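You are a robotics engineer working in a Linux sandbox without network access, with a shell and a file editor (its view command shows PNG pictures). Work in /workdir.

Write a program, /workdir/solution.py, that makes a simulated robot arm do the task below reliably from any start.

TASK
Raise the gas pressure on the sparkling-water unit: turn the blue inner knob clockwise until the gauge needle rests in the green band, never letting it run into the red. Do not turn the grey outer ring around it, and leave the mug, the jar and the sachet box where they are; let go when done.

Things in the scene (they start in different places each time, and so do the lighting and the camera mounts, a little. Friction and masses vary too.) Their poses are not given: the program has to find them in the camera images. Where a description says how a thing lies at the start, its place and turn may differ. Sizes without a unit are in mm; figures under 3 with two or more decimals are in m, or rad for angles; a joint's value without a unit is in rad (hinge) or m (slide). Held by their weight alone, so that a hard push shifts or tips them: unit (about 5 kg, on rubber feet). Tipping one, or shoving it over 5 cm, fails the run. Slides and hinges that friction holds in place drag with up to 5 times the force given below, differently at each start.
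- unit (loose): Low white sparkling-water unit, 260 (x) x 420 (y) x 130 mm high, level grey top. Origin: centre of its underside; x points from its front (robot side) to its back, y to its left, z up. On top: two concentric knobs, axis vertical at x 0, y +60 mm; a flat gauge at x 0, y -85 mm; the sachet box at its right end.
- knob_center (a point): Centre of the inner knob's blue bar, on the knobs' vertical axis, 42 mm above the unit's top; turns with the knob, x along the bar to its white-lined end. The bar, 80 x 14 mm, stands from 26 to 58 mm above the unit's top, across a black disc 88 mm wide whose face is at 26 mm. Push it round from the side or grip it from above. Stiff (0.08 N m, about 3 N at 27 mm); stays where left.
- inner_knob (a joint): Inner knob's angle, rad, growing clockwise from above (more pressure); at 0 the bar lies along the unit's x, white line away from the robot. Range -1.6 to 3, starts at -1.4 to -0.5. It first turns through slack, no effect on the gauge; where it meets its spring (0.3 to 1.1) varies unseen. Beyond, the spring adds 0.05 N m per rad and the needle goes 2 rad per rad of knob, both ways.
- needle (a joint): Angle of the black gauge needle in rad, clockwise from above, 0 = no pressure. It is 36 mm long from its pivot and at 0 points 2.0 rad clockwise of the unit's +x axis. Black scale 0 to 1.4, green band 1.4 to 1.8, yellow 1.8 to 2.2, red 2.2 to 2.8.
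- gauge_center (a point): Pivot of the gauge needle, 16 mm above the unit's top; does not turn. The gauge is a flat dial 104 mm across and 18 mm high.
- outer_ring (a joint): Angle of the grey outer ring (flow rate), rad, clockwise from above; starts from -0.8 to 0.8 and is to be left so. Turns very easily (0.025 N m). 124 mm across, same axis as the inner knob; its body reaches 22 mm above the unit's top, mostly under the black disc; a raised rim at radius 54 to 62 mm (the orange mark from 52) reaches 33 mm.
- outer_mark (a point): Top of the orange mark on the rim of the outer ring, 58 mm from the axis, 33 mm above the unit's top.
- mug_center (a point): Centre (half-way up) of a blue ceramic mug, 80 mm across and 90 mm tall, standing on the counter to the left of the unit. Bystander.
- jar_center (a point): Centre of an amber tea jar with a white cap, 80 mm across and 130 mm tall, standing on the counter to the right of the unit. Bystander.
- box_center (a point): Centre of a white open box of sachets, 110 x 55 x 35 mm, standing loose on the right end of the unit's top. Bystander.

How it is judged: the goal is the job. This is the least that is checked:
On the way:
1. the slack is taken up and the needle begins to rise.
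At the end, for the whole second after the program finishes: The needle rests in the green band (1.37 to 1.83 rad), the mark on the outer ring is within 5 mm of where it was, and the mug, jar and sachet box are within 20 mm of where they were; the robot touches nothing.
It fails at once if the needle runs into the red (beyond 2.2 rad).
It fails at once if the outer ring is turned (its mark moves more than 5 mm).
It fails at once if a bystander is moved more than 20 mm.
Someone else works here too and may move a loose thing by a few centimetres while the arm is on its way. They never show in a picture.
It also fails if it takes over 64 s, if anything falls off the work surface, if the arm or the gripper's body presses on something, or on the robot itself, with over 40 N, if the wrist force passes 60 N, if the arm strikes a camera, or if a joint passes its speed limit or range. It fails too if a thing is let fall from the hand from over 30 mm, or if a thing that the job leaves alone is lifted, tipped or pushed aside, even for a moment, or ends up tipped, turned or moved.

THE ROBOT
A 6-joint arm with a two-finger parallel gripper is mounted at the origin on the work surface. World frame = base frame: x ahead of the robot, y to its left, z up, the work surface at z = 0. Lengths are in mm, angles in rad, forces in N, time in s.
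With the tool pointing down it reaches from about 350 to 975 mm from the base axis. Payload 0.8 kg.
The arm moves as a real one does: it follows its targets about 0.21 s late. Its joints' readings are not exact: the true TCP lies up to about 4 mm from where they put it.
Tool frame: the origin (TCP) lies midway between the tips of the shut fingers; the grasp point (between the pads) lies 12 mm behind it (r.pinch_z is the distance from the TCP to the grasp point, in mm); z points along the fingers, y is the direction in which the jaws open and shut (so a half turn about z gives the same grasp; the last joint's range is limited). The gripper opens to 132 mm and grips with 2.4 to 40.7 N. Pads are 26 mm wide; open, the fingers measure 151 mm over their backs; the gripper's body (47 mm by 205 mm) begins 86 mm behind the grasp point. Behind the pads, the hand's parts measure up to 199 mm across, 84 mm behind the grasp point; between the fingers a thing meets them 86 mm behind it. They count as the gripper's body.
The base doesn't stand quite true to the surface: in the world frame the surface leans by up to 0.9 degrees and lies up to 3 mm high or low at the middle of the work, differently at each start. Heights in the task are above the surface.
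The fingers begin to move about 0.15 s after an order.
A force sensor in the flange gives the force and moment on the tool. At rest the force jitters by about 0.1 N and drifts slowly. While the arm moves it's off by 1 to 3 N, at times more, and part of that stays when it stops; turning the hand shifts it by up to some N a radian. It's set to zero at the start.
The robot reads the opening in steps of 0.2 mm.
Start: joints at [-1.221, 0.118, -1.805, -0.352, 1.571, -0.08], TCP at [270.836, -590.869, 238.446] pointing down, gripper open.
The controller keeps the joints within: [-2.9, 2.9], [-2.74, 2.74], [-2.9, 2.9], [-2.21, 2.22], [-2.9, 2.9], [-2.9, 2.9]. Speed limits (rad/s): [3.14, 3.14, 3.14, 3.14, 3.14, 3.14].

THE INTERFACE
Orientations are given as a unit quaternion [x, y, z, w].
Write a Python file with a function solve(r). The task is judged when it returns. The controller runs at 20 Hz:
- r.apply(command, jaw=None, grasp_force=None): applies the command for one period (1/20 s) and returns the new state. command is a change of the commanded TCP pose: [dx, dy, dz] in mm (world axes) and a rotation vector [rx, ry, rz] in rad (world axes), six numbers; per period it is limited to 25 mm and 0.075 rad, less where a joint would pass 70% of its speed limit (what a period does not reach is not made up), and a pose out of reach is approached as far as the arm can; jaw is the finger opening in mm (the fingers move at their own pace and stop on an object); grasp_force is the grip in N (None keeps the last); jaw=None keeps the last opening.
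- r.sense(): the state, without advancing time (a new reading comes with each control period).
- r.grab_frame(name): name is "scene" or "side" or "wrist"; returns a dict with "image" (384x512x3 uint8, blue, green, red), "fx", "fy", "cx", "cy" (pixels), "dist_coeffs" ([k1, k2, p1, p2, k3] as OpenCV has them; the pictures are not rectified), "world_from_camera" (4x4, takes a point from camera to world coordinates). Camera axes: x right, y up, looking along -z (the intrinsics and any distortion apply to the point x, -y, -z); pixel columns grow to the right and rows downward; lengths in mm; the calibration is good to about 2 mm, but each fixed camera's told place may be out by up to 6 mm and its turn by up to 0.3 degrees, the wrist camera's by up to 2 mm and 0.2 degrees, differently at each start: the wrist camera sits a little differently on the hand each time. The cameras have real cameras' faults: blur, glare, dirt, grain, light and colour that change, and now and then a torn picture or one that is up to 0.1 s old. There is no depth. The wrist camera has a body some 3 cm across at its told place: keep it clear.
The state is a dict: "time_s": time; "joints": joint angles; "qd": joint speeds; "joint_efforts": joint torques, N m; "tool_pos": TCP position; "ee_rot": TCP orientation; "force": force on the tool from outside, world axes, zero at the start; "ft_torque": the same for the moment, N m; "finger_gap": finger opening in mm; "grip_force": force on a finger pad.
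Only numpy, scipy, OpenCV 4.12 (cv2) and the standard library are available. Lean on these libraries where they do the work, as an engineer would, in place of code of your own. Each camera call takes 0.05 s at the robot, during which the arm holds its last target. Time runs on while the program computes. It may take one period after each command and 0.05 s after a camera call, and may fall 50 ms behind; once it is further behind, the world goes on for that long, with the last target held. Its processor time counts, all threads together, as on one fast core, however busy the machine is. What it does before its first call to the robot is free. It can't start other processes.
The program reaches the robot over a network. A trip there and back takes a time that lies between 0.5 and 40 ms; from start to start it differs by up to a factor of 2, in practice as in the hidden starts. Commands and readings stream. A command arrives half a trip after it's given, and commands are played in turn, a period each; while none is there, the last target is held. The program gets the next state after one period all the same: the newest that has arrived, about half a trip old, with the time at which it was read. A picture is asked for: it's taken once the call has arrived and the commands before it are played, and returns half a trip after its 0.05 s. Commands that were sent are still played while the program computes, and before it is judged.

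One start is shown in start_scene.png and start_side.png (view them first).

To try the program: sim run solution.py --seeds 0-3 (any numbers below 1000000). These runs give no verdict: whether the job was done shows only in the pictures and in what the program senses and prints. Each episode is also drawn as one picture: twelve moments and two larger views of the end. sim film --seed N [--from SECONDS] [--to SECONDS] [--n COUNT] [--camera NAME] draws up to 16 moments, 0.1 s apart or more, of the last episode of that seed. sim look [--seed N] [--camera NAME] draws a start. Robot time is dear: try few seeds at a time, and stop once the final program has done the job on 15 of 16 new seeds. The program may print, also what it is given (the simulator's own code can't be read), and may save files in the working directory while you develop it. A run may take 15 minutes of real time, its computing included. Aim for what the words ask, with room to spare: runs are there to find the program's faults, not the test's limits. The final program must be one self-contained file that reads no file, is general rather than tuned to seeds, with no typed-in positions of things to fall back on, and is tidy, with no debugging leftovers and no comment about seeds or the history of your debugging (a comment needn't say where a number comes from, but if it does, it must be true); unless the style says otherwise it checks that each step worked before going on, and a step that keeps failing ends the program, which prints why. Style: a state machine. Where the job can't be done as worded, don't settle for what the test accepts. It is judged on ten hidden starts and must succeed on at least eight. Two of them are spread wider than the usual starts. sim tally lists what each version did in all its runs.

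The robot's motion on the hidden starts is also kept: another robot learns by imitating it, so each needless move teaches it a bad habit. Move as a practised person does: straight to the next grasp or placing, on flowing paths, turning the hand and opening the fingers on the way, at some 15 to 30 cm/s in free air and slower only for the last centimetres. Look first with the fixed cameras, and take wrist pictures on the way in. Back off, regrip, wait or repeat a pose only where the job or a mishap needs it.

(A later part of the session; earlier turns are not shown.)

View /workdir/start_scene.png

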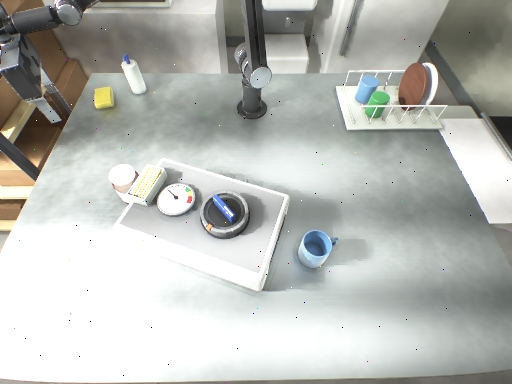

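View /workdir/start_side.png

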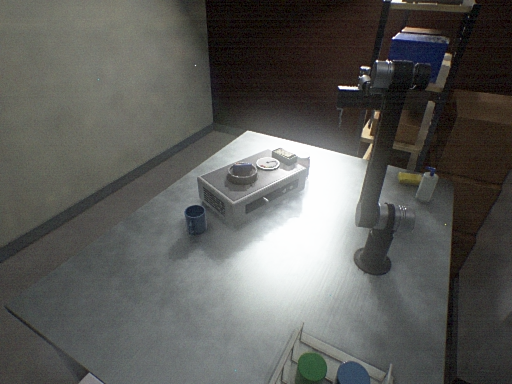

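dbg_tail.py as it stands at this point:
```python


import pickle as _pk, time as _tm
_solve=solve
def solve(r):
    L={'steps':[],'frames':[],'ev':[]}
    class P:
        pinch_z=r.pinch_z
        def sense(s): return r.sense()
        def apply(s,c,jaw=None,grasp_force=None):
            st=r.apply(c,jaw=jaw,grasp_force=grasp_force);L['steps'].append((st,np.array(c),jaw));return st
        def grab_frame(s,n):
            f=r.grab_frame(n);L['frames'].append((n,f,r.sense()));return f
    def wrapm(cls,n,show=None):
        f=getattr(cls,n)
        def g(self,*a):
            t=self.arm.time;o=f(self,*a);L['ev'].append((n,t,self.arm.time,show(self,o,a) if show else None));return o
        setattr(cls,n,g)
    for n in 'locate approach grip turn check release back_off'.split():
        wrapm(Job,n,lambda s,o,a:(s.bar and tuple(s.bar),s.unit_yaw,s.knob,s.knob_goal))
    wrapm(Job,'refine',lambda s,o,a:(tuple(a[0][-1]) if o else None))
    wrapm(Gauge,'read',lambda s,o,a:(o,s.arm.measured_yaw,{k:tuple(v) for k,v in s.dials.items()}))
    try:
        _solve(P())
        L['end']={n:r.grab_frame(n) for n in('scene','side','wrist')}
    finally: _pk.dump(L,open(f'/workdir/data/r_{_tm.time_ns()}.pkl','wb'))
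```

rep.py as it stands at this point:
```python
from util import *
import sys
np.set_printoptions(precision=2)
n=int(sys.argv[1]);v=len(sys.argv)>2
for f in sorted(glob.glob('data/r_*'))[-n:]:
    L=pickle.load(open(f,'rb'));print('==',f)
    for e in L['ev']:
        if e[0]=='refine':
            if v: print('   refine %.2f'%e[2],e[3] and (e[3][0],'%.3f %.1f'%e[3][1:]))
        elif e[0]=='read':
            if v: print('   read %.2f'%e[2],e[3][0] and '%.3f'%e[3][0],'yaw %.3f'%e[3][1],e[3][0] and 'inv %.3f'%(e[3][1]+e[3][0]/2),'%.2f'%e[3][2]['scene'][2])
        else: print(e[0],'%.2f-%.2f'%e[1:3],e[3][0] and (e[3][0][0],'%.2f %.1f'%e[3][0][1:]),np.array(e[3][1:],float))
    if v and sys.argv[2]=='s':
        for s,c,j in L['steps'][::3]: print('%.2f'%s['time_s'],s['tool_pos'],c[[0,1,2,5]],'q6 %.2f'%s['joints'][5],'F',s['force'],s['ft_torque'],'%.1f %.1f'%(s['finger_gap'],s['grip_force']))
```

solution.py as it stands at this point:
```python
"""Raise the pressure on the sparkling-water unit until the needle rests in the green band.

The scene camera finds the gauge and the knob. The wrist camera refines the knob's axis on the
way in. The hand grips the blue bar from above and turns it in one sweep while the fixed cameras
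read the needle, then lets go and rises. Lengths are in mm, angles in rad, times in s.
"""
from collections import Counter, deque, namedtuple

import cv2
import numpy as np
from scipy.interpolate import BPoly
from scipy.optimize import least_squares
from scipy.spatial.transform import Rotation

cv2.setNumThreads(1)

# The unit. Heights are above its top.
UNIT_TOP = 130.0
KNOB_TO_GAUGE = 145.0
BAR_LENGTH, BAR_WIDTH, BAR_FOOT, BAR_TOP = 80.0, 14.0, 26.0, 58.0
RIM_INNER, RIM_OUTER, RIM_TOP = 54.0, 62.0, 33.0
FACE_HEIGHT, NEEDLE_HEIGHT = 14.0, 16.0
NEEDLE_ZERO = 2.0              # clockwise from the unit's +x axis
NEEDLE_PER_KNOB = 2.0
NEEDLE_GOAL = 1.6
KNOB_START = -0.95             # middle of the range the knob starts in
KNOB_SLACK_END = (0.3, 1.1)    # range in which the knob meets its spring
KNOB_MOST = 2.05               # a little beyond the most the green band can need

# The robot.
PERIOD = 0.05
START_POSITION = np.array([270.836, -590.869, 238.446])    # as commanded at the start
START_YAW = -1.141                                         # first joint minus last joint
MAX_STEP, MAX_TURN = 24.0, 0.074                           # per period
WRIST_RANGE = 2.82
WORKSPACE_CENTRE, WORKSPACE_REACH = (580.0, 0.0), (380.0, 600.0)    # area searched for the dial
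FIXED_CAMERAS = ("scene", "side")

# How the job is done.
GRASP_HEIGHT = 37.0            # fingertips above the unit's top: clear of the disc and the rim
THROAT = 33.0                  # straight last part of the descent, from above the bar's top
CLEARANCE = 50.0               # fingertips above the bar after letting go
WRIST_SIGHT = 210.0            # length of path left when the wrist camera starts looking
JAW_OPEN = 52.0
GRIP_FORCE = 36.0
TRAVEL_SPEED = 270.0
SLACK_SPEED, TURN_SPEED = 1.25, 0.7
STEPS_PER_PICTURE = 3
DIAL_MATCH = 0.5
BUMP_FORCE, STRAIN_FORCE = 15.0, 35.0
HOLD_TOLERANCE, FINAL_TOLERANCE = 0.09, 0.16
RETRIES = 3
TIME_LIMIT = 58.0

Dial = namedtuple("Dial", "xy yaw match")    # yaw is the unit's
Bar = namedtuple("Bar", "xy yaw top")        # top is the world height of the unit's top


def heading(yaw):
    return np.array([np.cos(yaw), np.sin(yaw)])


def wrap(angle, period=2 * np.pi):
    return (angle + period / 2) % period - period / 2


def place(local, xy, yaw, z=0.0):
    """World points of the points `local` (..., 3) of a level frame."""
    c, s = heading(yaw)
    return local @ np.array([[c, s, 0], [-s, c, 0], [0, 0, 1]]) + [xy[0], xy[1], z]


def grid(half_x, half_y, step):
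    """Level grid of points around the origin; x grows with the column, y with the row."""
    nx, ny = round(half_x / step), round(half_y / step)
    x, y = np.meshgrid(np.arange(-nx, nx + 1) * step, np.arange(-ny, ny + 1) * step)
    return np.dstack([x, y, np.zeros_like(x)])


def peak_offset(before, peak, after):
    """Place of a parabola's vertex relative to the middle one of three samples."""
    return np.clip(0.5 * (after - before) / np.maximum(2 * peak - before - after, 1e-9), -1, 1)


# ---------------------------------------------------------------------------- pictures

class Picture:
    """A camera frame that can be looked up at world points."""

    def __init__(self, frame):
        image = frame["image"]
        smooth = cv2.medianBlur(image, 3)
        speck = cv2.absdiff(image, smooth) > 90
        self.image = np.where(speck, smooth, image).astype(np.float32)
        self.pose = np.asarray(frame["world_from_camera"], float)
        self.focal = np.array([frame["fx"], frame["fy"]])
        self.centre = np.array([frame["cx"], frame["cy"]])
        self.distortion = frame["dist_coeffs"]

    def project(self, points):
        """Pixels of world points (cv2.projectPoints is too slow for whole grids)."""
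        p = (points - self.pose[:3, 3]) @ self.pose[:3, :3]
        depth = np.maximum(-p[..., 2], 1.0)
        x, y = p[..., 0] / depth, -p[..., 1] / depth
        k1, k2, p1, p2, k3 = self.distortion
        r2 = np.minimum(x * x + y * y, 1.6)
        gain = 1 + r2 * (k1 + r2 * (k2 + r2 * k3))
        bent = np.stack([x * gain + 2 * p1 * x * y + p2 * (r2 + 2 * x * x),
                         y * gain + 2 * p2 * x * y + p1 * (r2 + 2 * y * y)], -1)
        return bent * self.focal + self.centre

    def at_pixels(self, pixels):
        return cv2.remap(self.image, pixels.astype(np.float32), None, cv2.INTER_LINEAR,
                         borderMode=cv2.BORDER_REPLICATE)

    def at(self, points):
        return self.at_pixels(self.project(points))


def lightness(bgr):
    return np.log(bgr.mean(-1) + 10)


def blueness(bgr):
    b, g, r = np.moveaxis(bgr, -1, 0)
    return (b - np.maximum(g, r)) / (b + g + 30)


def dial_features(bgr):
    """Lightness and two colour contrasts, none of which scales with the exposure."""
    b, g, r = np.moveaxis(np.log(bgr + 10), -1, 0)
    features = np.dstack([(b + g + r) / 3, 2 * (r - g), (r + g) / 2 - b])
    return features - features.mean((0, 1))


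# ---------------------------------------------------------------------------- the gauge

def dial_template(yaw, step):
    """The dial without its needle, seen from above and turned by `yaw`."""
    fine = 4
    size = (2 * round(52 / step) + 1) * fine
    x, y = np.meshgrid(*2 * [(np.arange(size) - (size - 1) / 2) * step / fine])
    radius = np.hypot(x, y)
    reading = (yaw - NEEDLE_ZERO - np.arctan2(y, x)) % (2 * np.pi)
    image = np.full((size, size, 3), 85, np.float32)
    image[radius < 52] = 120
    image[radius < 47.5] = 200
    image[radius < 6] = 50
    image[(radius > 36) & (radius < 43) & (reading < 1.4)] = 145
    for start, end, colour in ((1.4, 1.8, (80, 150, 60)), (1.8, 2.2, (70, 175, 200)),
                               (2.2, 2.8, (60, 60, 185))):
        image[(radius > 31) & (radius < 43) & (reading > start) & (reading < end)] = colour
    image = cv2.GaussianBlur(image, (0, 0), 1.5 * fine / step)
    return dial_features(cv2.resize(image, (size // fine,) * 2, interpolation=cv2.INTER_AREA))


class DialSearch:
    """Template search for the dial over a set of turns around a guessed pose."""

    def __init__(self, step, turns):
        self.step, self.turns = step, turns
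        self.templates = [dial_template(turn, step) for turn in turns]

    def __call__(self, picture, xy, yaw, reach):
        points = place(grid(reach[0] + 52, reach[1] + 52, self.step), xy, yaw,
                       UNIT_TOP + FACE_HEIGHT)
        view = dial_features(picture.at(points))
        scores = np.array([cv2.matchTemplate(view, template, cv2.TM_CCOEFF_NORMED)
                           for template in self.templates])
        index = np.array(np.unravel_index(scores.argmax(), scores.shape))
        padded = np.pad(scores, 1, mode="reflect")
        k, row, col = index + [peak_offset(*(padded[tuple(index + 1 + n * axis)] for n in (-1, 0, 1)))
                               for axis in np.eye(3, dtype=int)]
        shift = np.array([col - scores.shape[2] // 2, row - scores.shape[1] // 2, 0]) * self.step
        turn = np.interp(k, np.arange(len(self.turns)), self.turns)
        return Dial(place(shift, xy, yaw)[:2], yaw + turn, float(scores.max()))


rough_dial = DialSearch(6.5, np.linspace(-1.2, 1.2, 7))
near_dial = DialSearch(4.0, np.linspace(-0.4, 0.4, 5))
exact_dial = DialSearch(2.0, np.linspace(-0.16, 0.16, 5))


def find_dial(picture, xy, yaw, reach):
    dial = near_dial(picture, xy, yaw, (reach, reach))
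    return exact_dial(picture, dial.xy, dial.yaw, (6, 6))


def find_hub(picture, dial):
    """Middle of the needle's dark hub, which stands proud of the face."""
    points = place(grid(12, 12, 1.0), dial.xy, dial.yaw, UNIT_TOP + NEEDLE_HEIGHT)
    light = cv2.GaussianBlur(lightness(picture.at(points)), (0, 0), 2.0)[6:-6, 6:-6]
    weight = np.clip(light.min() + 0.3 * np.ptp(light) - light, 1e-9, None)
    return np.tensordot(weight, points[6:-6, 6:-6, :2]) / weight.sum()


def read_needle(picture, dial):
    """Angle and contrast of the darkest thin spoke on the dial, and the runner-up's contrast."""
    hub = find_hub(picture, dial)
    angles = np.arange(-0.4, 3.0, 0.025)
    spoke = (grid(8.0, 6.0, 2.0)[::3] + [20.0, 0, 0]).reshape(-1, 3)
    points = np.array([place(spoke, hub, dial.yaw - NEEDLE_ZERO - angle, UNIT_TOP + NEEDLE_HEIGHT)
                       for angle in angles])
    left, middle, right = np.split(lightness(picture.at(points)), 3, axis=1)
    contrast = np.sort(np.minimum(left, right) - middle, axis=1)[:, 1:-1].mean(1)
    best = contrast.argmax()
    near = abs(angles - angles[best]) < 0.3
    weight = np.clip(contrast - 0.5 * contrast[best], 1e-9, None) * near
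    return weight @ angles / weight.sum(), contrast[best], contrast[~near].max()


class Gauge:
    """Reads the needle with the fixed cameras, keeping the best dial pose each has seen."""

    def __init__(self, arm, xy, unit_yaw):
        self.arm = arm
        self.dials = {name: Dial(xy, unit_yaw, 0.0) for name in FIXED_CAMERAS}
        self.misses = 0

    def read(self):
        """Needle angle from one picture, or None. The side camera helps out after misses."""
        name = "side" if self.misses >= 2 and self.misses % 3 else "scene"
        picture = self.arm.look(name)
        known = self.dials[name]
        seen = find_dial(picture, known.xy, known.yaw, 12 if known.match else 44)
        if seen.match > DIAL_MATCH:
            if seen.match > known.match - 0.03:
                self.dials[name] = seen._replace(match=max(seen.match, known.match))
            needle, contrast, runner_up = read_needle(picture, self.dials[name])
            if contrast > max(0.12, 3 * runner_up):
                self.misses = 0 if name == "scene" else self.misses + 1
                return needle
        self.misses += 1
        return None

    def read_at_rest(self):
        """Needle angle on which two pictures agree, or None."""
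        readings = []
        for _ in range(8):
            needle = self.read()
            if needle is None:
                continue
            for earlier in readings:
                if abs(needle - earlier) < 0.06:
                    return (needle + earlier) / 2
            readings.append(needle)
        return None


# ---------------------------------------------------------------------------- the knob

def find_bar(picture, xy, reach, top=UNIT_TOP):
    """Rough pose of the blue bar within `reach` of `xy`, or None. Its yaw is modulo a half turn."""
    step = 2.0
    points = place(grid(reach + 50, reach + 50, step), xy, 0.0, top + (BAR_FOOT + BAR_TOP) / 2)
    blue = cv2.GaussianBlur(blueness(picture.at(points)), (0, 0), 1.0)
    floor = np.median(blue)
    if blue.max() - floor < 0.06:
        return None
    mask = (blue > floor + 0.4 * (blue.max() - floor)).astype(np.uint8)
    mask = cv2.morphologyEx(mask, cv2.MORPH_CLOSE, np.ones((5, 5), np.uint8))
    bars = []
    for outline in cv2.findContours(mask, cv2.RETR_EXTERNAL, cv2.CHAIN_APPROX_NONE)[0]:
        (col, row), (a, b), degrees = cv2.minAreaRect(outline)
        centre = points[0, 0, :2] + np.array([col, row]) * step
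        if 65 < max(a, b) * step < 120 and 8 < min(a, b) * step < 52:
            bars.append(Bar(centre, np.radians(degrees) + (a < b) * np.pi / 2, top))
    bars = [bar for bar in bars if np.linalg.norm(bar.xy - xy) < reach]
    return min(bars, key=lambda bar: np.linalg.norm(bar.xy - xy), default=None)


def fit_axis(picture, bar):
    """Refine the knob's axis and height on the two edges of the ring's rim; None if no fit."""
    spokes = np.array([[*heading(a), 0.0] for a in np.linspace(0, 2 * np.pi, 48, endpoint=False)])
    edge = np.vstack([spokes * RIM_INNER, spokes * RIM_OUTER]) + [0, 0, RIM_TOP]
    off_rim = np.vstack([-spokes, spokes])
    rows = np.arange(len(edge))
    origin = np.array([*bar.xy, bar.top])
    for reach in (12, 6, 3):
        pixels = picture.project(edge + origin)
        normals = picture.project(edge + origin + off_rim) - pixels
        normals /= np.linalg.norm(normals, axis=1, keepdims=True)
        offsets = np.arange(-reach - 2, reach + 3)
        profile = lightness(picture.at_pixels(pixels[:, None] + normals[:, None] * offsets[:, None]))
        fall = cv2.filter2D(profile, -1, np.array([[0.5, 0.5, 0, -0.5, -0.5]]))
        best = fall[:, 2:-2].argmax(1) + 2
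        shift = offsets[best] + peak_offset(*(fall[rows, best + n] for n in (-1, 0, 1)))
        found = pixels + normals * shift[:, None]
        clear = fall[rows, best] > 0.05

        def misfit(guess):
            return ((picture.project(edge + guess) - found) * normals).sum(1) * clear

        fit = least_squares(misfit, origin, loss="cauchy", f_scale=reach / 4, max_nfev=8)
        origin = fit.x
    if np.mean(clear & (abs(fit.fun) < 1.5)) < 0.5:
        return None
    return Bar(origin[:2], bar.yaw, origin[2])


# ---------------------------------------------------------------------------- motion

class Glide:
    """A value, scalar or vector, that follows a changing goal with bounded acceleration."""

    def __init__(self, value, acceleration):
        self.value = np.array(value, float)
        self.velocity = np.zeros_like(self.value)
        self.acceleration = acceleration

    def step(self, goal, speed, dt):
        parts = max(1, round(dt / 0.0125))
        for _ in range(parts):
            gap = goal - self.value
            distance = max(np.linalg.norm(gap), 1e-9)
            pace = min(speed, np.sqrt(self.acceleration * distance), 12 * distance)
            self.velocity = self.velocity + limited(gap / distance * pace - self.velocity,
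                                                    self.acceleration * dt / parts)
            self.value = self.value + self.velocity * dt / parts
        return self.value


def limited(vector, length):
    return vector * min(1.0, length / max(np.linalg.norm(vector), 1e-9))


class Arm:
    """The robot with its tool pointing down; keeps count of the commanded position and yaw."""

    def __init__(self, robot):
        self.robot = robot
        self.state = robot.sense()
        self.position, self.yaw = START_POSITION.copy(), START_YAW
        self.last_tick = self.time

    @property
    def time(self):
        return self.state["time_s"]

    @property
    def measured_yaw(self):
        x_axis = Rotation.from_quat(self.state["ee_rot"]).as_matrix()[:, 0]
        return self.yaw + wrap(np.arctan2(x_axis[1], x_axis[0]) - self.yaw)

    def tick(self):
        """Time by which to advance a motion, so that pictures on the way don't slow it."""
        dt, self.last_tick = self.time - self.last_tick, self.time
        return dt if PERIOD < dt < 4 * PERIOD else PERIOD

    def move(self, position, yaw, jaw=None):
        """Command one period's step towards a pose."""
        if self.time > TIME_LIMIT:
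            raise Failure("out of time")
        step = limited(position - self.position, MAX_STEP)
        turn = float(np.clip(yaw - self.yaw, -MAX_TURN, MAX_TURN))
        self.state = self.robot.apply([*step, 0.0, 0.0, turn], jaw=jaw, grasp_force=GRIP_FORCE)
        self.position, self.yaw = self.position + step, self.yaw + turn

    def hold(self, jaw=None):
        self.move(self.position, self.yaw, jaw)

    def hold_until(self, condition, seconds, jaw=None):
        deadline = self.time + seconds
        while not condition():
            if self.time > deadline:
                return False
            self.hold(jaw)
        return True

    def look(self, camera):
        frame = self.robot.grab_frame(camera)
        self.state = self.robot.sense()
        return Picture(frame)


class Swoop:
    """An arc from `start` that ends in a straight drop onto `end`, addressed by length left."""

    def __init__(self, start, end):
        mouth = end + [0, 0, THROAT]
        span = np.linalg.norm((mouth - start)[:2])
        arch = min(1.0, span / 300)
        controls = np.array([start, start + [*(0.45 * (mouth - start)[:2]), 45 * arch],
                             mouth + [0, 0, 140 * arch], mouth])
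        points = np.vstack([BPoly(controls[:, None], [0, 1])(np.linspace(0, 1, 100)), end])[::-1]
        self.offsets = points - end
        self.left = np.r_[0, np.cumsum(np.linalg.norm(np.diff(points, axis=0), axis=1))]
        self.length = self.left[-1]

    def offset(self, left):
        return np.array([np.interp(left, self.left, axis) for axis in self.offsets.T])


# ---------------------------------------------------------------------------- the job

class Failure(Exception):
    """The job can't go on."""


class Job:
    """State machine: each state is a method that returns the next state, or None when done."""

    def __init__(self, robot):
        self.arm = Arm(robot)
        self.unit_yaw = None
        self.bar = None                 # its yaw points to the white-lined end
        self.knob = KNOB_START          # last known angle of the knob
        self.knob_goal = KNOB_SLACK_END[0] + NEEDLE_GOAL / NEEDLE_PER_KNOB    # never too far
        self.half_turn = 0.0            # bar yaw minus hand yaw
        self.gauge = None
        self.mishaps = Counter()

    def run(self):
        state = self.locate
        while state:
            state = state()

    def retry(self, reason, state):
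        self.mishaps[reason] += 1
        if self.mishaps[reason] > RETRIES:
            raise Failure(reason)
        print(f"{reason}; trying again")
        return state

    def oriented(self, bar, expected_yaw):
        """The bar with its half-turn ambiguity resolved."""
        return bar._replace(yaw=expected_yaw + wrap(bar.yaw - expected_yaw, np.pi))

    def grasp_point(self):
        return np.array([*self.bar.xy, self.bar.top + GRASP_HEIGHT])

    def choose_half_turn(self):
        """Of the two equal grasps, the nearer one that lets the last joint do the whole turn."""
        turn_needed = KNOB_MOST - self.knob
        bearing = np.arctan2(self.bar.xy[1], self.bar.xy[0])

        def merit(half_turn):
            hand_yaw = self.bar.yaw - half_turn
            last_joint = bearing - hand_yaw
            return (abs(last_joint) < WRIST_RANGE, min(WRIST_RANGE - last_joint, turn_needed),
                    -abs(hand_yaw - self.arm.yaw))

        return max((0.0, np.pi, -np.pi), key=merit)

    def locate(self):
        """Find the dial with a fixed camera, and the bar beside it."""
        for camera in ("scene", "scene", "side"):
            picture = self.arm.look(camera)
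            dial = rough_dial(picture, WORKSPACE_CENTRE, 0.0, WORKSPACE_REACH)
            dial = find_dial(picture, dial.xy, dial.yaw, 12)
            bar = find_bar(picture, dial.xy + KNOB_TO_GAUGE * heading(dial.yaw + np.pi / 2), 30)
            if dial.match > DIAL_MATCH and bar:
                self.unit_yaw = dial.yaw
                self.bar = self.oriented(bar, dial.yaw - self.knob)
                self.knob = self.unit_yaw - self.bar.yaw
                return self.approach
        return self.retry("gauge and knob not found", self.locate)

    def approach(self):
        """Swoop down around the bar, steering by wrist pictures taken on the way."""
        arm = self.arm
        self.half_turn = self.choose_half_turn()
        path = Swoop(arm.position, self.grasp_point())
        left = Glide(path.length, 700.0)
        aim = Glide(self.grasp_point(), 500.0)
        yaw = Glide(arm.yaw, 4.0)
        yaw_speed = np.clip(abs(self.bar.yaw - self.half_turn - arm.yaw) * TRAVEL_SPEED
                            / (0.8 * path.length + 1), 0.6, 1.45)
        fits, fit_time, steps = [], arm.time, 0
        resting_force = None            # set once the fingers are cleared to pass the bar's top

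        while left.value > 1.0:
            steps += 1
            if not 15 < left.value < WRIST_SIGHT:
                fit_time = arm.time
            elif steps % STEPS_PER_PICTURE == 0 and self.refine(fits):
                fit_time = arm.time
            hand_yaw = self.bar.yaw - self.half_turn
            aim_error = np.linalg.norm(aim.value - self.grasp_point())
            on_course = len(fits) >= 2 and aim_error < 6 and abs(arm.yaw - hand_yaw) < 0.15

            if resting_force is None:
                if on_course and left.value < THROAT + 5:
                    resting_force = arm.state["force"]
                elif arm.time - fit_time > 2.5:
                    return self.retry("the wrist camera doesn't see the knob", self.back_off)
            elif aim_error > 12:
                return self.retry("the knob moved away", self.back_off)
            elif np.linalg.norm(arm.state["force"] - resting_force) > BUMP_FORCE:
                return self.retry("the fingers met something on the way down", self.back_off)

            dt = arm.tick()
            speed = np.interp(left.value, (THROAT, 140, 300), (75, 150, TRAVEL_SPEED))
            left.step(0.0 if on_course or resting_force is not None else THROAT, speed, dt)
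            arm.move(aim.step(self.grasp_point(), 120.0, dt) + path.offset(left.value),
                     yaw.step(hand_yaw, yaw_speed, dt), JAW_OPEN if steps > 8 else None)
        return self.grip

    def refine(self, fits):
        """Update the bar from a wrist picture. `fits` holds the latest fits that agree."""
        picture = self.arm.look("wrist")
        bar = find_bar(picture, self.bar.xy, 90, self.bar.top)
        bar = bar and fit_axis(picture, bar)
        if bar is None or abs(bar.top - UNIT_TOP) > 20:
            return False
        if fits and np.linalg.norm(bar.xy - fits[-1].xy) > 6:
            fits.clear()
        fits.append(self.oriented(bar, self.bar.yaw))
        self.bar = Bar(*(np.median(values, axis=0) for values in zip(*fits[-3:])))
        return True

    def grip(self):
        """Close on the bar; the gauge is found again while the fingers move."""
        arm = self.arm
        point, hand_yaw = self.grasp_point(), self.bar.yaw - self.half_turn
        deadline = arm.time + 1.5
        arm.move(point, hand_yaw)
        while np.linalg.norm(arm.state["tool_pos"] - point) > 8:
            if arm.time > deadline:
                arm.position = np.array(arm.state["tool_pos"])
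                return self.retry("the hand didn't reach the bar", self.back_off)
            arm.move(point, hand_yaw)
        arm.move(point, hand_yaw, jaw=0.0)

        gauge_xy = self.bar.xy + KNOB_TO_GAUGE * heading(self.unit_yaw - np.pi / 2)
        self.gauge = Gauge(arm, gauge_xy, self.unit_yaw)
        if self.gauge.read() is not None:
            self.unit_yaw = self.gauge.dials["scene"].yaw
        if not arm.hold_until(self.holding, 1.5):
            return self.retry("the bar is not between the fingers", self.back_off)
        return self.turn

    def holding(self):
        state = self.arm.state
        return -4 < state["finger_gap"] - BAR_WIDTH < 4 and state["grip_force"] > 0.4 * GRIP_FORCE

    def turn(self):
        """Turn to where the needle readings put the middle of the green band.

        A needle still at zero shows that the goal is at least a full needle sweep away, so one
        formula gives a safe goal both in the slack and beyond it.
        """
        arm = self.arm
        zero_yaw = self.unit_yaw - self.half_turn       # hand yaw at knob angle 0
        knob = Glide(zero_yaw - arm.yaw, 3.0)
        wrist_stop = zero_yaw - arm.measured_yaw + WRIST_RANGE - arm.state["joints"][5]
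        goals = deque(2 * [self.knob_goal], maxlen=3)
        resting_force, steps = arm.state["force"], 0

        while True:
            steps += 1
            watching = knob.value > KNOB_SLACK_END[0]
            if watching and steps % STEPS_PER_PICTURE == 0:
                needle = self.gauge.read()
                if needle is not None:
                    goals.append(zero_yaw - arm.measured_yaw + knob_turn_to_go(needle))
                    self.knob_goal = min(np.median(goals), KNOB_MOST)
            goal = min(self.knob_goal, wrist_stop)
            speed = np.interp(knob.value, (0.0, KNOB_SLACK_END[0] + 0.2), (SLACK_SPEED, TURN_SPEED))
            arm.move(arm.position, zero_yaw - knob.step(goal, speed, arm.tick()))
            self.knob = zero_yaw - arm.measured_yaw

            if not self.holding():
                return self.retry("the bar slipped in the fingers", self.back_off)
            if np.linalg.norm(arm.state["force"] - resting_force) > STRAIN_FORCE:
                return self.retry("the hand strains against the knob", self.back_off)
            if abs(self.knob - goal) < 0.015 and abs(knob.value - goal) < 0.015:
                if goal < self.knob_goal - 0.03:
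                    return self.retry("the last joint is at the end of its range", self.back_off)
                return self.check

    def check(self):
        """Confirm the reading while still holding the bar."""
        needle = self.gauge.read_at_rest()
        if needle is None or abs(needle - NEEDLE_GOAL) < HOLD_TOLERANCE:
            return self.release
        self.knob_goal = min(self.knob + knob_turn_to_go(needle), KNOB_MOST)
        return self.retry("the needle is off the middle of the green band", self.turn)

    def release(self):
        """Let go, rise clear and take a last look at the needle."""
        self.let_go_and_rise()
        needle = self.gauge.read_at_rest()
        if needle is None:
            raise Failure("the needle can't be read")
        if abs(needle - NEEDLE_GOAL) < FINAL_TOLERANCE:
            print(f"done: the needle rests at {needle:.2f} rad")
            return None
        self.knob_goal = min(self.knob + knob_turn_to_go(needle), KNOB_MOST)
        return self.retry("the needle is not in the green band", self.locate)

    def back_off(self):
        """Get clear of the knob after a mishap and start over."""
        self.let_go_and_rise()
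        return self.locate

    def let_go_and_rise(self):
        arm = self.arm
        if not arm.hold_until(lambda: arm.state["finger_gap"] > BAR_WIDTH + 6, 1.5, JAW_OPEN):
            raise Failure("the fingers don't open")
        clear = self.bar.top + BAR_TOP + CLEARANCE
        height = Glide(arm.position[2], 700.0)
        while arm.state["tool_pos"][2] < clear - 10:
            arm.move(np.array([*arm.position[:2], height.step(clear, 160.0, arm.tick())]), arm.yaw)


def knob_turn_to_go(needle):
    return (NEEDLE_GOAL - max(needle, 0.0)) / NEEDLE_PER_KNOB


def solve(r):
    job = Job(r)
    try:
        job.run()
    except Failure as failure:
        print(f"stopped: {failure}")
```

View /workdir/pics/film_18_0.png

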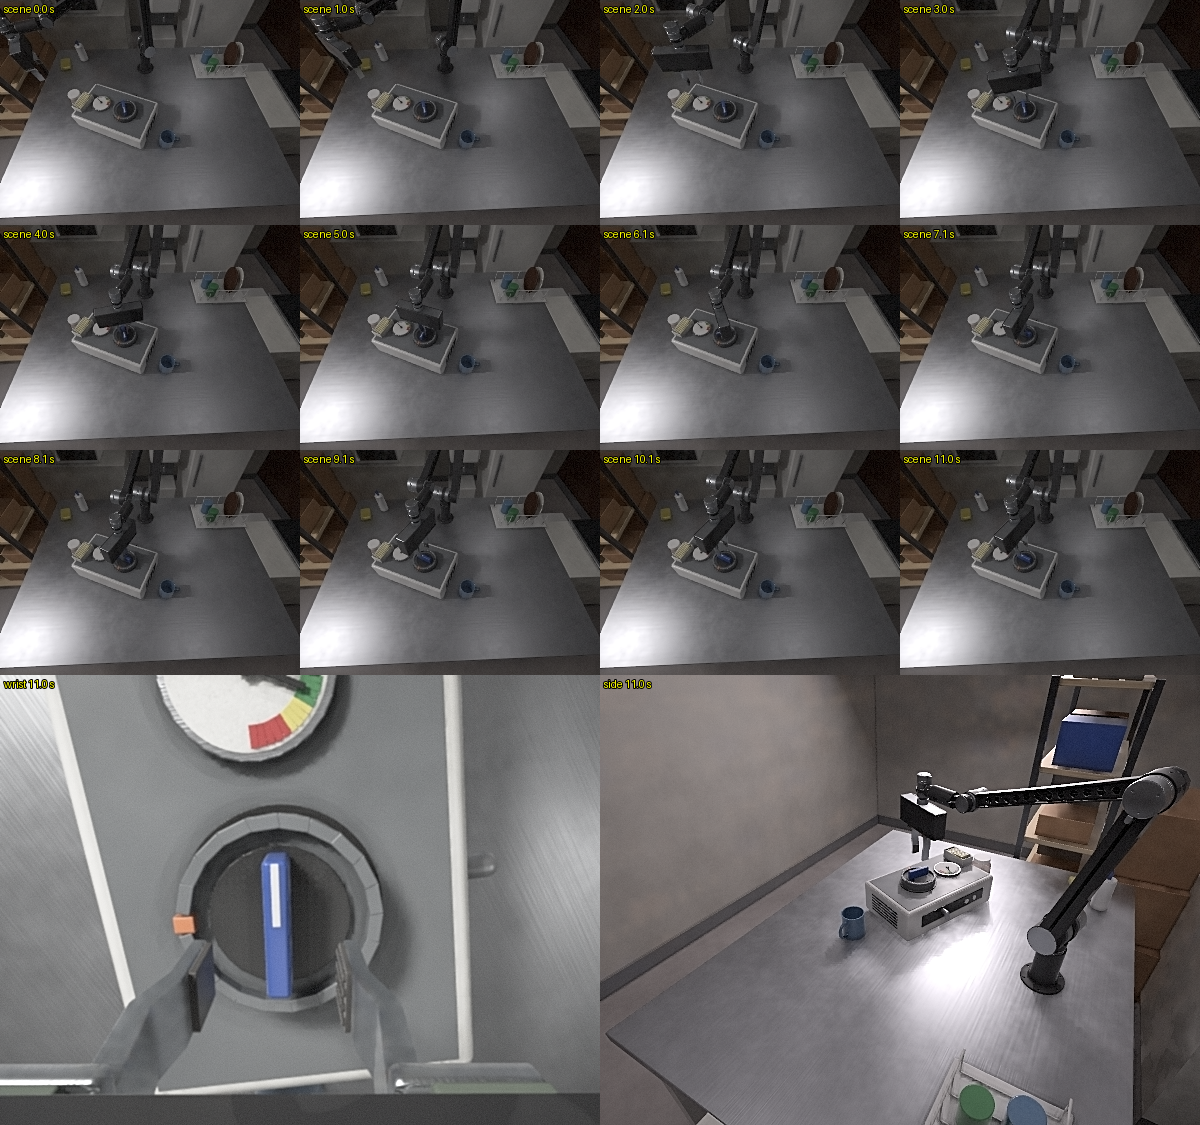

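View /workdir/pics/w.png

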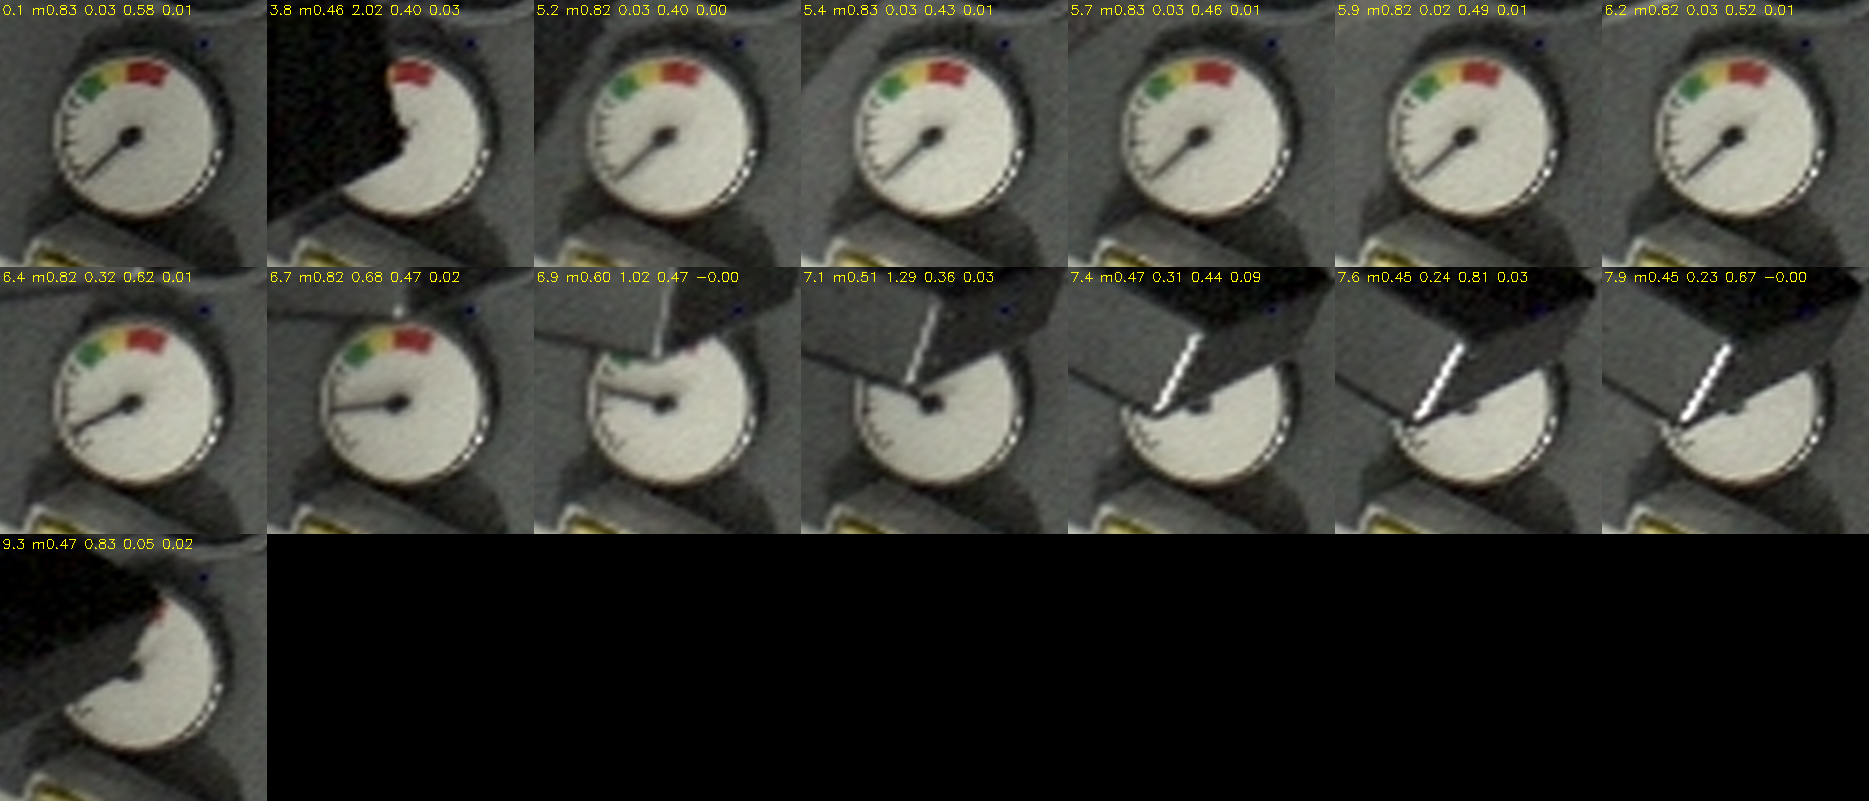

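```bash
cd /workdir; python3 - <<'E'
s=open('solution.py').read()
def rep(a,b):
    global s
    assert s.count(a)==1,a
    s=s.replace(a,b)
def between(a,b,new):
    global s
    i=s.index(a);j=s.index(b,i);s=s[:i]+new+s[j:]
rep('''FIXED_CAMERAS = ("scene", "side")
''','''FIXED_CAMERAS = ("scene", "side")
READING_ERROR = {"scene": 0.05, "side": 0.12, "wrist": 0.05}       # of the needle's angle
# Generous boxes around the fingers, the body, the wrist camera and the wrist, as two corners
# each: along the tool's x, across it, and up from the TCP.
HAND_BOXES = np.array([[[-18, -50, 0], [18, 50, 95]], [[-30, -110, 90], [30, 110, 185]],
                       [[25, -35, 145], [95, 35, 190]], [[-50, -50, 175], [50, 50, 330]]])
''')
rep("DIAL_MATCH = 0.5\n","DIAL_MATCH = 0.48\nYIELD = 0.35                   # share of the hand's sideways deflection accepted per period\n")
rep("HOLD_TOLERANCE, FINAL_TOLERANCE = 0.09, 0.16\n","HOLD_TOLERANCE = 0.05          # of the needle, on top of the reading error\nFINAL_TOLERANCE = 0.15\n")
rep('''Bar = namedtuple''','''Reading = namedtuple("Reading", "needle camera")
Bar = namedtuple''')
between('class Gauge:','# ---------------------------------------------------------------------------- the knob','''class Gauge:
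    """Reads the needle, keeping the best dial pose that each camera has seen."""

    def __init__(self, arm, xy, unit_yaw):
        self.arm = arm
        self.xy = xy
        self.dials = dict.fromkeys(READING_ERROR, Dial(xy, unit_yaw, 0.0))
        self.misses = Counter()         # unreadable pictures in a row, per camera
        middle = grid(24, 24, 12).reshape(-1, 3)
        self.face = place(middle, xy, unit_yaw, UNIT_TOP + FACE_HEIGHT)

    def read(self, cameras):
        """Reading from one picture by the best-placed of the cameras, or None."""
        clear = [camera for camera in cameras if not self.arm.hides(self.face, camera)]
        if not clear:
            return None
        camera = min(clear, key=lambda name: self.misses[name] // 2)
        picture = self.arm.look(camera)
        self.misses[camera] += 1
        if self.arm.hides(self.face, camera):
            return None
        known = self.dials[camera]
        seen = find_dial(picture, known.xy, known.yaw, 12 if known.match else 32)
        if seen.match < max(DIAL_MATCH, known.match - 0.2):
            return None
        if seen.match > known.match - 0.04:
            self.dials[camera] = seen._replace(match=max(seen.match, known.match))
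        needle, contrast, runner_up = read_needle(picture, self.dials[camera])
        if contrast < max(0.1, 3 * runner_up):
            return None
        self.misses[camera] = 0
        return Reading(needle, camera)

    def read_at_rest(self, cameras):
        """Reading on which two pictures agree, or None."""
        needles = []
        for _ in range(6):
            reading = self.read(cameras)
            if reading is None:
                continue
            for earlier in needles:
                if abs(reading.needle - earlier) < READING_ERROR[reading.camera]:
                    return reading._replace(needle=(reading.needle + earlier) / 2)
            needles.append(reading.needle)
        return None


''')
rep('''        self.last_tick = self.time

''','''        self.last_tick = self.time
        self.viewpoints = {}            # where the fixed cameras are, once used

''')
rep('''        return Picture(frame)
''','''        picture = Picture(frame)
        if camera in FIXED_CAMERAS:
            self.viewpoints[camera] = picture.pose[:3, 3]
        return picture

    def hides(self, points, camera):
        """Whether the hand is between a fixed camera and any of the points."""
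        if camera not in self.viewpoints:
            return False
        shares = np.linspace(0, 0.7, 100)[:, None, None]
        rays = points + shares * (self.viewpoints[camera] - points)
        local = place(rays - self.state["tool_pos"], (0, 0), -self.measured_yaw)
        return any(((low < local) & (local < high)).all(-1).any() for low, high in HAND_BOXES)
''')
rep("        self.unit_yaw = None\n","")
between("    def oriented(","    def grasp_point",'')
rep('''def knob_turn_to_go(needle):
    return (NEEDLE_GOAL - max(needle, 0.0)) / NEEDLE_PER_KNOB


''','')
rep('''def fit_axis(''','''def oriented(bar, expected_yaw):
    """The bar with its half-turn ambiguity resolved."""
    return bar._replace(yaw=expected_yaw + wrap(bar.yaw - expected_yaw, np.pi))


def fit_axis(''')
s=s.replace("self.oriented(","oriented(")
rep('''                self.unit_yaw = dial.yaw
''','')
rep("self.knob = self.unit_yaw - self.bar.yaw","self.knob = dial.yaw - self.bar.yaw")
rep('''    def choose_half_turn''','''    def goal_from(self, reading):
        """Knob angle for mid-green. With the needle still at zero it is a lower bound."""
        to_go = (NEEDLE_GOAL - max(reading.needle, 0.0)) / NEEDLE_PER_KNOB
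        return min(self.knob + to_go, KNOB_MOST)

    def choose_half_turn''')
rep('''                    return self.retry("the wrist camera doesn't see the knob", self.back_off)''','''                    self.rise()
                    return self.retry("the wrist camera doesn't see the knob", self.locate)''')
rep('"""Close on the bar; the gauge is found again while the fingers move."""','"""Close on the bar as the hand comes to rest."""')
between('''        arm.move(point, hand_yaw, jaw=0.0)''','    def holding','''        if not arm.hold_until(self.holding, 1.5, jaw=0.0):
            return self.retry("the bar is not between the fingers", self.back_off)
        unit_yaw = self.bar.yaw + self.knob
        self.gauge = Gauge(arm, self.bar.xy + KNOB_TO_GAUGE * heading(unit_yaw - np.pi / 2), unit_yaw)
        return self.turn

''')
between('    def turn(self):','def solve(r)','''    def turn(self):
        """Turn in one sweep to where the needle readings put the middle of the green band."""
        arm = self.arm
        unit_yaw = self.bar.yaw + self.knob
        zero_yaw = unit_yaw - self.half_turn            # hand yaw at knob angle 0
        command = Glide(zero_yaw - arm.yaw, 3.5)
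        wrist_stop = self.knob + WRIST_RANGE - arm.state["joints"][5]
        goals = deque(2 * [self.knob_goal], maxlen=3)
        resting_force, steps, rises_seen = arm.state["force"], 0, 0

        while True:
            steps += 1
            reading = None
            if command.value > KNOB_SLACK_END[0] and steps % STEPS_PER_PICTURE == 0:
                # The coarser side view is not wanted once the scene view has seen the rise.
                reading = self.gauge.read(("scene",) if rises_seen >= 2 else FIXED_CAMERAS)
            self.knob = zero_yaw - arm.measured_yaw
            self.bar = self.bar._replace(yaw=unit_yaw - self.knob)
            if reading:
                rises_seen += reading.camera == "scene" and reading.needle > 0.15
                goals.append(self.goal_from(reading))
                self.knob_goal = np.median(goals)
            goal = min(self.knob_goal, wrist_stop)

            if not self.holding():
                return self.retry("the bar slipped in the fingers", self.back_off)
            if np.linalg.norm(arm.state["force"] - resting_force) > STRAIN_FORCE:
                return self.retry("the hand strains against the knob", self.back_off)
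            if abs(self.knob - goal) < 0.02 and abs(command.value - goal) < 0.01:
                if goal < self.knob_goal - 0.03:
                    return self.retry("the last joint is at the end of its range", self.back_off)
                return self.check

            # A grip slightly off the axis swings the hand round it: go along with that.
            deflection = (arm.state["tool_pos"] - arm.position) * [1, 1, 0]
            speed = np.interp(command.value, (0.0, 0.5), (SLACK_SPEED, TURN_SPEED))
            arm.move(arm.position + YIELD * deflection,
                     zero_yaw - command.step(goal, speed, arm.tick()))

    def check(self):
        """Confirm the reading while still holding the bar, if a camera has the dial in view."""
        reading = self.gauge.read_at_rest(FIXED_CAMERAS)
        if reading and not near_goal(reading, HOLD_TOLERANCE + READING_ERROR[reading.camera]):
            self.knob_goal = self.goal_from(reading)
            return self.retry("the needle is off the middle of the green band", self.turn)
        return self.release

    def release(self):
        """Let go, rise clear and take a last look at the needle."""
        self.let_go()
        self.rise()
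        reading = self.gauge.read_at_rest(FIXED_CAMERAS)
        if reading and near_goal(reading, FINAL_TOLERANCE):
            return finished(reading)
        return self.inspect

    def inspect(self):
        """Settle a doubtful result by bringing the wrist camera over the dial."""
        self.arm.glide_to(np.array([*(self.gauge.xy - 45 * heading(self.arm.yaw)),
                                    self.arm.position[2]]))
        reading = self.gauge.read_at_rest(("wrist",))
        if reading is None:
            return self.retry("the needle can't be read", self.inspect)
        if near_goal(reading, FINAL_TOLERANCE):
            return finished(reading)
        self.knob_goal = self.goal_from(reading)
        return self.retry("the needle is not in the green band", self.approach)

    def back_off(self):
        """Get clear of the knob after a mishap, to grip it anew."""
        self.let_go()
        self.rise()
        return self.approach

    def let_go(self):
        arm = self.arm
        if not arm.hold_until(lambda: arm.state["finger_gap"] > BAR_WIDTH + 6, 1.5, jaw=JAW_OPEN):
            raise Failure("the fingers don't open")

    def rise(self):
        self.arm.glide_to(np.array([*self.arm.position[:2], self.bar.top + BAR_TOP + CLEARANCE]))


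def near_goal(reading, tolerance):
    return abs(reading.needle - NEEDLE_GOAL) < tolerance


def finished(reading):
    print(f"done: the {reading.camera} camera reads the needle at {reading.needle:.2f} rad")


''')
rep('''    def look(self, camera):''','''    def glide_to(self, position):
        """Move in a straight line, returning as the hand arrives."""
        line = Glide(self.position, 700.0)
        deadline = self.time + 3.0
        while np.linalg.norm(self.state["tool_pos"] - position) > 8:
            if self.time > deadline:
                raise Failure("the arm doesn't reach its target")
            self.move(line.step(position, 170.0, self.tick()), self.yaw)

    def look(self, camera):''')
open('solution.py','w').write(s)
d=open('dbg_tail.py').read()
d=d.replace("s.unit_yaw,","s.bar and s.bar.yaw+s.knob,").replace("release back_off","release inspect back_off").replace("(o,s.arm.measured_yaw,{k:tuple(v) for k,v in s.dials.items()})","(o and o.needle,s.arm.measured_yaw,{k:tuple(v) for k,v in s.dials.items()},o and o.camera)")
open('dbg_tail.py','w').write(d)
d=open('rep.py').read()
d=d.replace("'%.2f'%e[3][2]['scene'][2])","'%.2f %.2f'%(e[3][2]['scene'][2],e[3][2]['side'][2]),e[3][3])")
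d+='''    T=[e for e in L['ev'] if e[0]=='turn']
    if T:
        S=[s for s,c,j in L['steps']];t=np.array([s['time_s'] for s in S]);a,b=np.searchsorted(t,[T[0][1],T[0][2]-1e-6])
        P=np.array([s['tool_pos'] for s in S]);y0=T[0][3][1]-L['ev'][0][3][2];dy=S[b]['joints'][5]-S[a]['joints'][5]
        e=complex(*(P[b]-P[a])[:2])/(1-np.exp(-1j*dy))*np.exp(-1j*y0)
        print('   axis offset in tool (x,left) %.1f %.1f'%(e.real,e.imag),'turned %.2f'%dy,'q6 end %.2f'%S[b]['joints'][5],'spring after',np.abs(P[b:,:2]-P[b,:2]).max(0),'load at release',S[b]['force']-S[-1]['force'],'Tz',(S[b]['ft_torque']-S[-1]['ft_torque']),'gap',S[b]['finger_gap'])
'''
open('rep.py','w').write(d)
E
cat solution.py dbg_tail.py > dbg.py; sim run dbg.py --seeds 0,6,9,3; python3 rep.py 4 v
```

```text
seed 0: ran (10.85 s)
  peaks (forces smoothed over 0.04 s; joint_speed as a share of its limit): {'wrist_N': 6.32, 'joint_speed': 0.39}
  printed:
    done: the side camera reads the needle at 1.68 rad
seed 6: ran (10.7 s)
  peaks (forces smoothed over 0.04 s; joint_speed as a share of its limit): {'wrist_N': 10.82, 'joint_speed': 0.4}
  printed:
    done: the side camera reads the needle at 1.67 rad
seed 9: ran (11.8 s)
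  peaks (forces smoothed over 0.04 s; joint_speed as a share of its limit): {'wrist_N': 20.96, 'joint_speed': 0.4}
  printed:
    done: the scene camera reads the needle at 1.68 rad
seed 3: ran (11.34 s)
  peaks (forces smoothed over 0.04 s; joint_speed as a share of its limit): {'wrist_N': 19.36, 'joint_speed': 0.48}
  printed:
    done: the scene camera reads the needle at 1.62 rad
seed 0 drawn, picture: /workdir/pics/film_22_0.png
seed 3 drawn, picture: /workdir/pics/film_22_3.png
seed 6 drawn, picture: /workdir/pics/film_22_6.png
seed 9 drawn, picture: /workdir/pics/film_22_9.png
4 run
== data/r_1799221943374610632.pkl
locate 0.00-0.07 (array([467.36,  60.26]), '1.45 130.0') [ 0.31 -1.13  1.1 ]
   refine 2.52 None
   refine 2.77 None
   refine 3.01 (array([465.7 ,  58.78]), '1.446 126.4')
   refine 3.25 (array([465.7 ,  59.42]), '1.460 127.4')
   refine 3.50 (array([465.7,  58.9]), '1.446 126.4')
   refine 3.75 (array([465.69,  58.91]), '1.454 126.8')
approach 0.07-4.15 (array([465.7 ,  58.91]), '1.45 126.8') [ 0.32 -1.13  1.1 ]
grip 4.15-4.70 (array([465.7 ,  58.91]), '1.45 126.8') [ 0.32 -1.13  1.1 ]
   read 6.24 0.009 yaw 0.099 inv 0.103 0.82 0.00 scene
   read 6.48 0.008 yaw -0.096 inv -0.092 0.83 0.00 scene
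   read 6.72 0.011 yaw -0.279 inv -0.273 0.83 0.00 scene
   read 6.97 0.330 yaw -0.457 inv -0.292 0.83 0.00 scene
   read 7.22 0.666 yaw -0.629 inv -0.296 0.83 0.00 scene
   read 7.47 1.017 yaw -0.797 inv -0.288 0.84 0.00 scene
   read 7.71 1.369 yaw -0.958 inv -0.274 0.84 0.00 scene
   read 7.95 1.532 yaw -1.048 inv -0.282 0.84 0.00 scene
   read 8.20 1.629 yaw -1.066 inv -0.252 0.84 0.00 scene
turn 4.70-8.20 (array([465.7 ,  58.91]), '-1.07 126.8') [0.32 1.39 1.39]
   read 8.29 1.629 yaw -1.067 inv -0.252 0.84 0.00 scene
   read 8.38 1.631 yaw -1.067 inv -0.251 0.84 0.00 scene
check 8.20-8.38 (array([465.7 ,  58.91]), '-1.07 126.8') [0.32 1.39 1.39]
   read 9.67 1.621 yaw -1.082 inv -0.272 0.84 0.00 scene
   read 9.76 1.622 yaw -1.082 inv -0.271 0.84 0.00 scene
release 8.38-9.76 (array([465.7 ,  58.91]), '-1.07 126.8') [0.32 1.39 1.39]
   axis offset in tool (x,left) 1.4 -0.0 turned 2.52 q6 end 1.09 spring after [6.12 1.37] load at release [-6.68 -1.93  5.11] Tz [0.06 0.98 0.42] gap 13.862000000000002
== data/r_1799221944180711359.pkl
locate 0.00-0.07 (array([ 626.61, -100.65]), '0.85 130.0') [-0.43 -1.28  1.1 ]
   refine 2.20 None
   refine 2.42 None
   refine 2.66 None
   refine 2.89 (array([ 625.59, -102.45]), '0.866 130.4')
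   refine 3.12 (array([ 625.57, -102.7 ]), '0.871 130.2')
   refine 3.36 (array([ 625.47, -102.86]), '0.876 129.7')
   refine 3.58 (array([ 625.42, -102.89]), '0.880 129.6')
approach 0.07-3.88 (array([ 625.47, -102.86]), '0.88 129.7') [-0.41 -1.28  1.1 ]
grip 3.88-4.43 (array([ 625.47, -102.86]), '0.88 129.7') [-0.41 -1.28  1.1 ]
   read 6.12 None yaw -0.670 None 0.00 0.49 None
   read 6.35 None yaw -0.856 None 0.00 0.50 None
   read 6.58 0.224 yaw -1.028 inv -0.917 0.00 0.50 side
   read 6.82 None yaw -1.193 None 0.00 0.50 None
   read 7.04 0.843 yaw -1.345 inv -0.924 0.00 0.50 side
   read 7.28 1.122 yaw -1.492 inv -0.931 0.00 0.50 side
   read 7.50 1.413 yaw -1.621 inv -0.915 0.00 0.50 side
   read 7.73 1.618 yaw -1.696 inv -0.887 0.00 0.50 side
turn 4.43-7.73 (array([ 625.47, -102.86]), '-1.70 129.7') [-0.41  1.29  1.31]
   read 7.81 1.650 yaw -1.707 inv -0.882 0.00 0.51 side
   read 7.89 1.652 yaw -1.713 inv -0.888 0.00 0.51 side
check 7.73-7.89 (array([ 625.47, -102.86]), '-1.70 129.7') [-0.41  1.29  1.31]
   read 9.07 1.677 yaw -1.723 inv -0.884 0.00 0.51 side
   read 9.15 1.663 yaw -1.723 inv -0.891 0.00 0.51 side
release 7.89-9.15 (array([ 625.47, -102.86]), '-1.70 129.7') [-0.41  1.29  1.31]
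   axis offset in tool (x,left) 1.6 0.1 turned 2.60 q6 end 1.48 spring after [5.39 1.62] load at release [-0.56 -0.58  4.19] Tz [0.19 0.78 0.3 ] gap 13.862000000000002
== data/r_1799221944229459953.pkl
locate 0.00-0.07 (array([ 477.46, -121.31]), '0.21 130.0') [-0.38 -0.59  1.1 ]
   refine 1.93 None
   refine 2.17 (array([ 484.23, -119.5 ]), '0.227 131.9')
   refine 2.41 (array([ 484.93, -119.1 ]), '0.227 131.9')
   refine 2.65 (array([ 484.44, -119.63]), '0.219 130.6')
   refine 2.90 (array([ 484.58, -119.73]), '0.209 130.3')
   refine 3.15 (array([ 484.65, -119.77]), '0.213 130.5')
approach 0.07-3.55 (array([ 484.58, -119.73]), '0.21 130.5') [-0.37 -0.59  1.1 ]
grip 3.55-4.10 (array([ 484.58, -119.73]), '0.21 130.5') [-0.37 -0.59  1.1 ]
   read 5.19 0.052 yaw -0.582 inv -0.557 0.00 0.51 side
   read 5.43 0.061 yaw -0.778 inv -0.748 0.00 0.52 side
   read 5.67 0.040 yaw -0.963 inv -0.944 0.00 0.52 side
   read 5.92 0.039 yaw -1.142 inv -1.123 0.00 0.52 side
   read 6.17 0.056 yaw -1.315 inv -1.286 0.00 0.52 side
   read 6.42 None yaw -1.482 None 0.00 0.52 None
   read 6.66 0.691 yaw -1.654 inv -1.309 0.81 0.52 scene
   read 6.90 0.882 yaw -1.824 inv -1.383 0.81 0.55 side
   read 7.15 1.258 yaw -1.986 inv -1.357 0.81 0.56 side
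   read 7.40 1.498 yaw -2.093 inv -1.344 0.81 0.56 side
   read 7.64 1.667 yaw -2.142 inv -1.309 0.81 0.57 side
turn 4.10-7.69 (array([ 484.58, -119.73]), '-2.15 130.5') [-0.37  1.77  1.77]
   read 7.78 1.663 yaw -2.147 inv -1.316 0.81 0.57 side
   read 7.88 1.659 yaw -2.147 inv -1.318 0.81 0.57 side
check 7.69-7.88 (array([ 484.58, -119.73]), '-2.15 130.5') [-0.37  1.77  1.77]
   read 9.18 1.675 yaw -2.145 inv -1.308 0.81 0.57 side
   read 9.27 1.676 yaw -2.145 inv -1.307 0.81 0.57 side
release 7.88-9.27 (array([ 484.58, -119.73]), '-2.15 130.5') [-0.37  1.77  1.77]
   axis offset in tool (x,left) 2.4 0.1 turned 2.37 q6 end 1.81 spring after [5.54 2.07] load at release [1.61 0.44 5.94] Tz [0.35 0.31 0.4 ] gap 13.862000000000002
== data/r_1799221944760974044.pkl
locate 0.00-0.07 (array([509.99,  39.97]), '1.71 130.0') [ 0.72 -0.99  1.1 ]
   refine 2.52 None
   refine 2.77 None
   refine 3.01 (array([512.63,  37.84]), '1.805 129.2')
   refine 3.25 (array([512.43,  36.04]), '1.816 127.3')
   refine 3.50 (array([512.49,  36.01]), '1.816 127.1')
   refine 3.75 (array([512.49,  36.12]), '1.802 127.5')
approach 0.07-4.15 (array([512.49,  36.04]), '1.82 127.3') [ 0.82 -0.99  1.1 ]
grip 4.15-4.70 (array([512.49,  36.04]), '1.82 127.3') [ 0.82 -0.99  1.1 ]
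   read 6.09 0.007 yaw 0.634 inv 0.637 0.88 0.00 scene
   read 6.33 0.012 yaw 0.434 inv 0.440 0.90 0.00 scene
   read 6.58 0.016 yaw 0.244 inv 0.252 0.90 0.00 scene
   read 6.83 0.021 yaw 0.065 inv 0.075 0.90 0.00 scene
   read 7.08 0.023 yaw -0.108 inv -0.097 0.90 0.00 scene
   read 7.32 0.139 yaw -0.276 inv -0.206 0.91 0.00 scene
   read 7.56 0.471 yaw -0.447 inv -0.212 0.91 0.00 scene
   read 7.80 0.807 yaw -0.617 inv -0.213 0.91 0.00 scene
   read 8.05 1.134 yaw -0.792 inv -0.225 0.91 0.00 scene
   read 8.30 1.415 yaw -0.935 inv -0.227 0.91 0.00 scene
   read 8.54 1.622 yaw -0.997 inv -0.186 0.91 0.00 scene
turn 4.70-8.64 (array([512.49,  36.04]), '-1.01 127.3') [0.82 1.83 1.85]
   read 8.73 1.666 yaw -1.012 inv -0.179 0.91 0.00 scene
   read 8.82 1.667 yaw -1.014 inv -0.181 0.91 0.00 scene
check 8.64-8.82 (array([512.49,  36.04]), '-1.01 127.3') [0.82 1.83 1.85]
   read 10.12 1.682 yaw -1.025 inv -0.184 0.91 0.00 scene
   read 10.22 1.679 yaw -1.025 inv -0.186 0.91 0.00 scene
release 8.82-10.22 (array([512.49,  36.04]), '-1.01 127.3') [0.82 1.83 1.85]
   axis offset in tool (x,left) 1.6 0.1 turned 2.83 q6 end 0.98 spring after [6.01 3.14] load at release [-5.21  1.41  9.57] Tz [0.03 1.87 0.17] gap 13.862000000000002
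```

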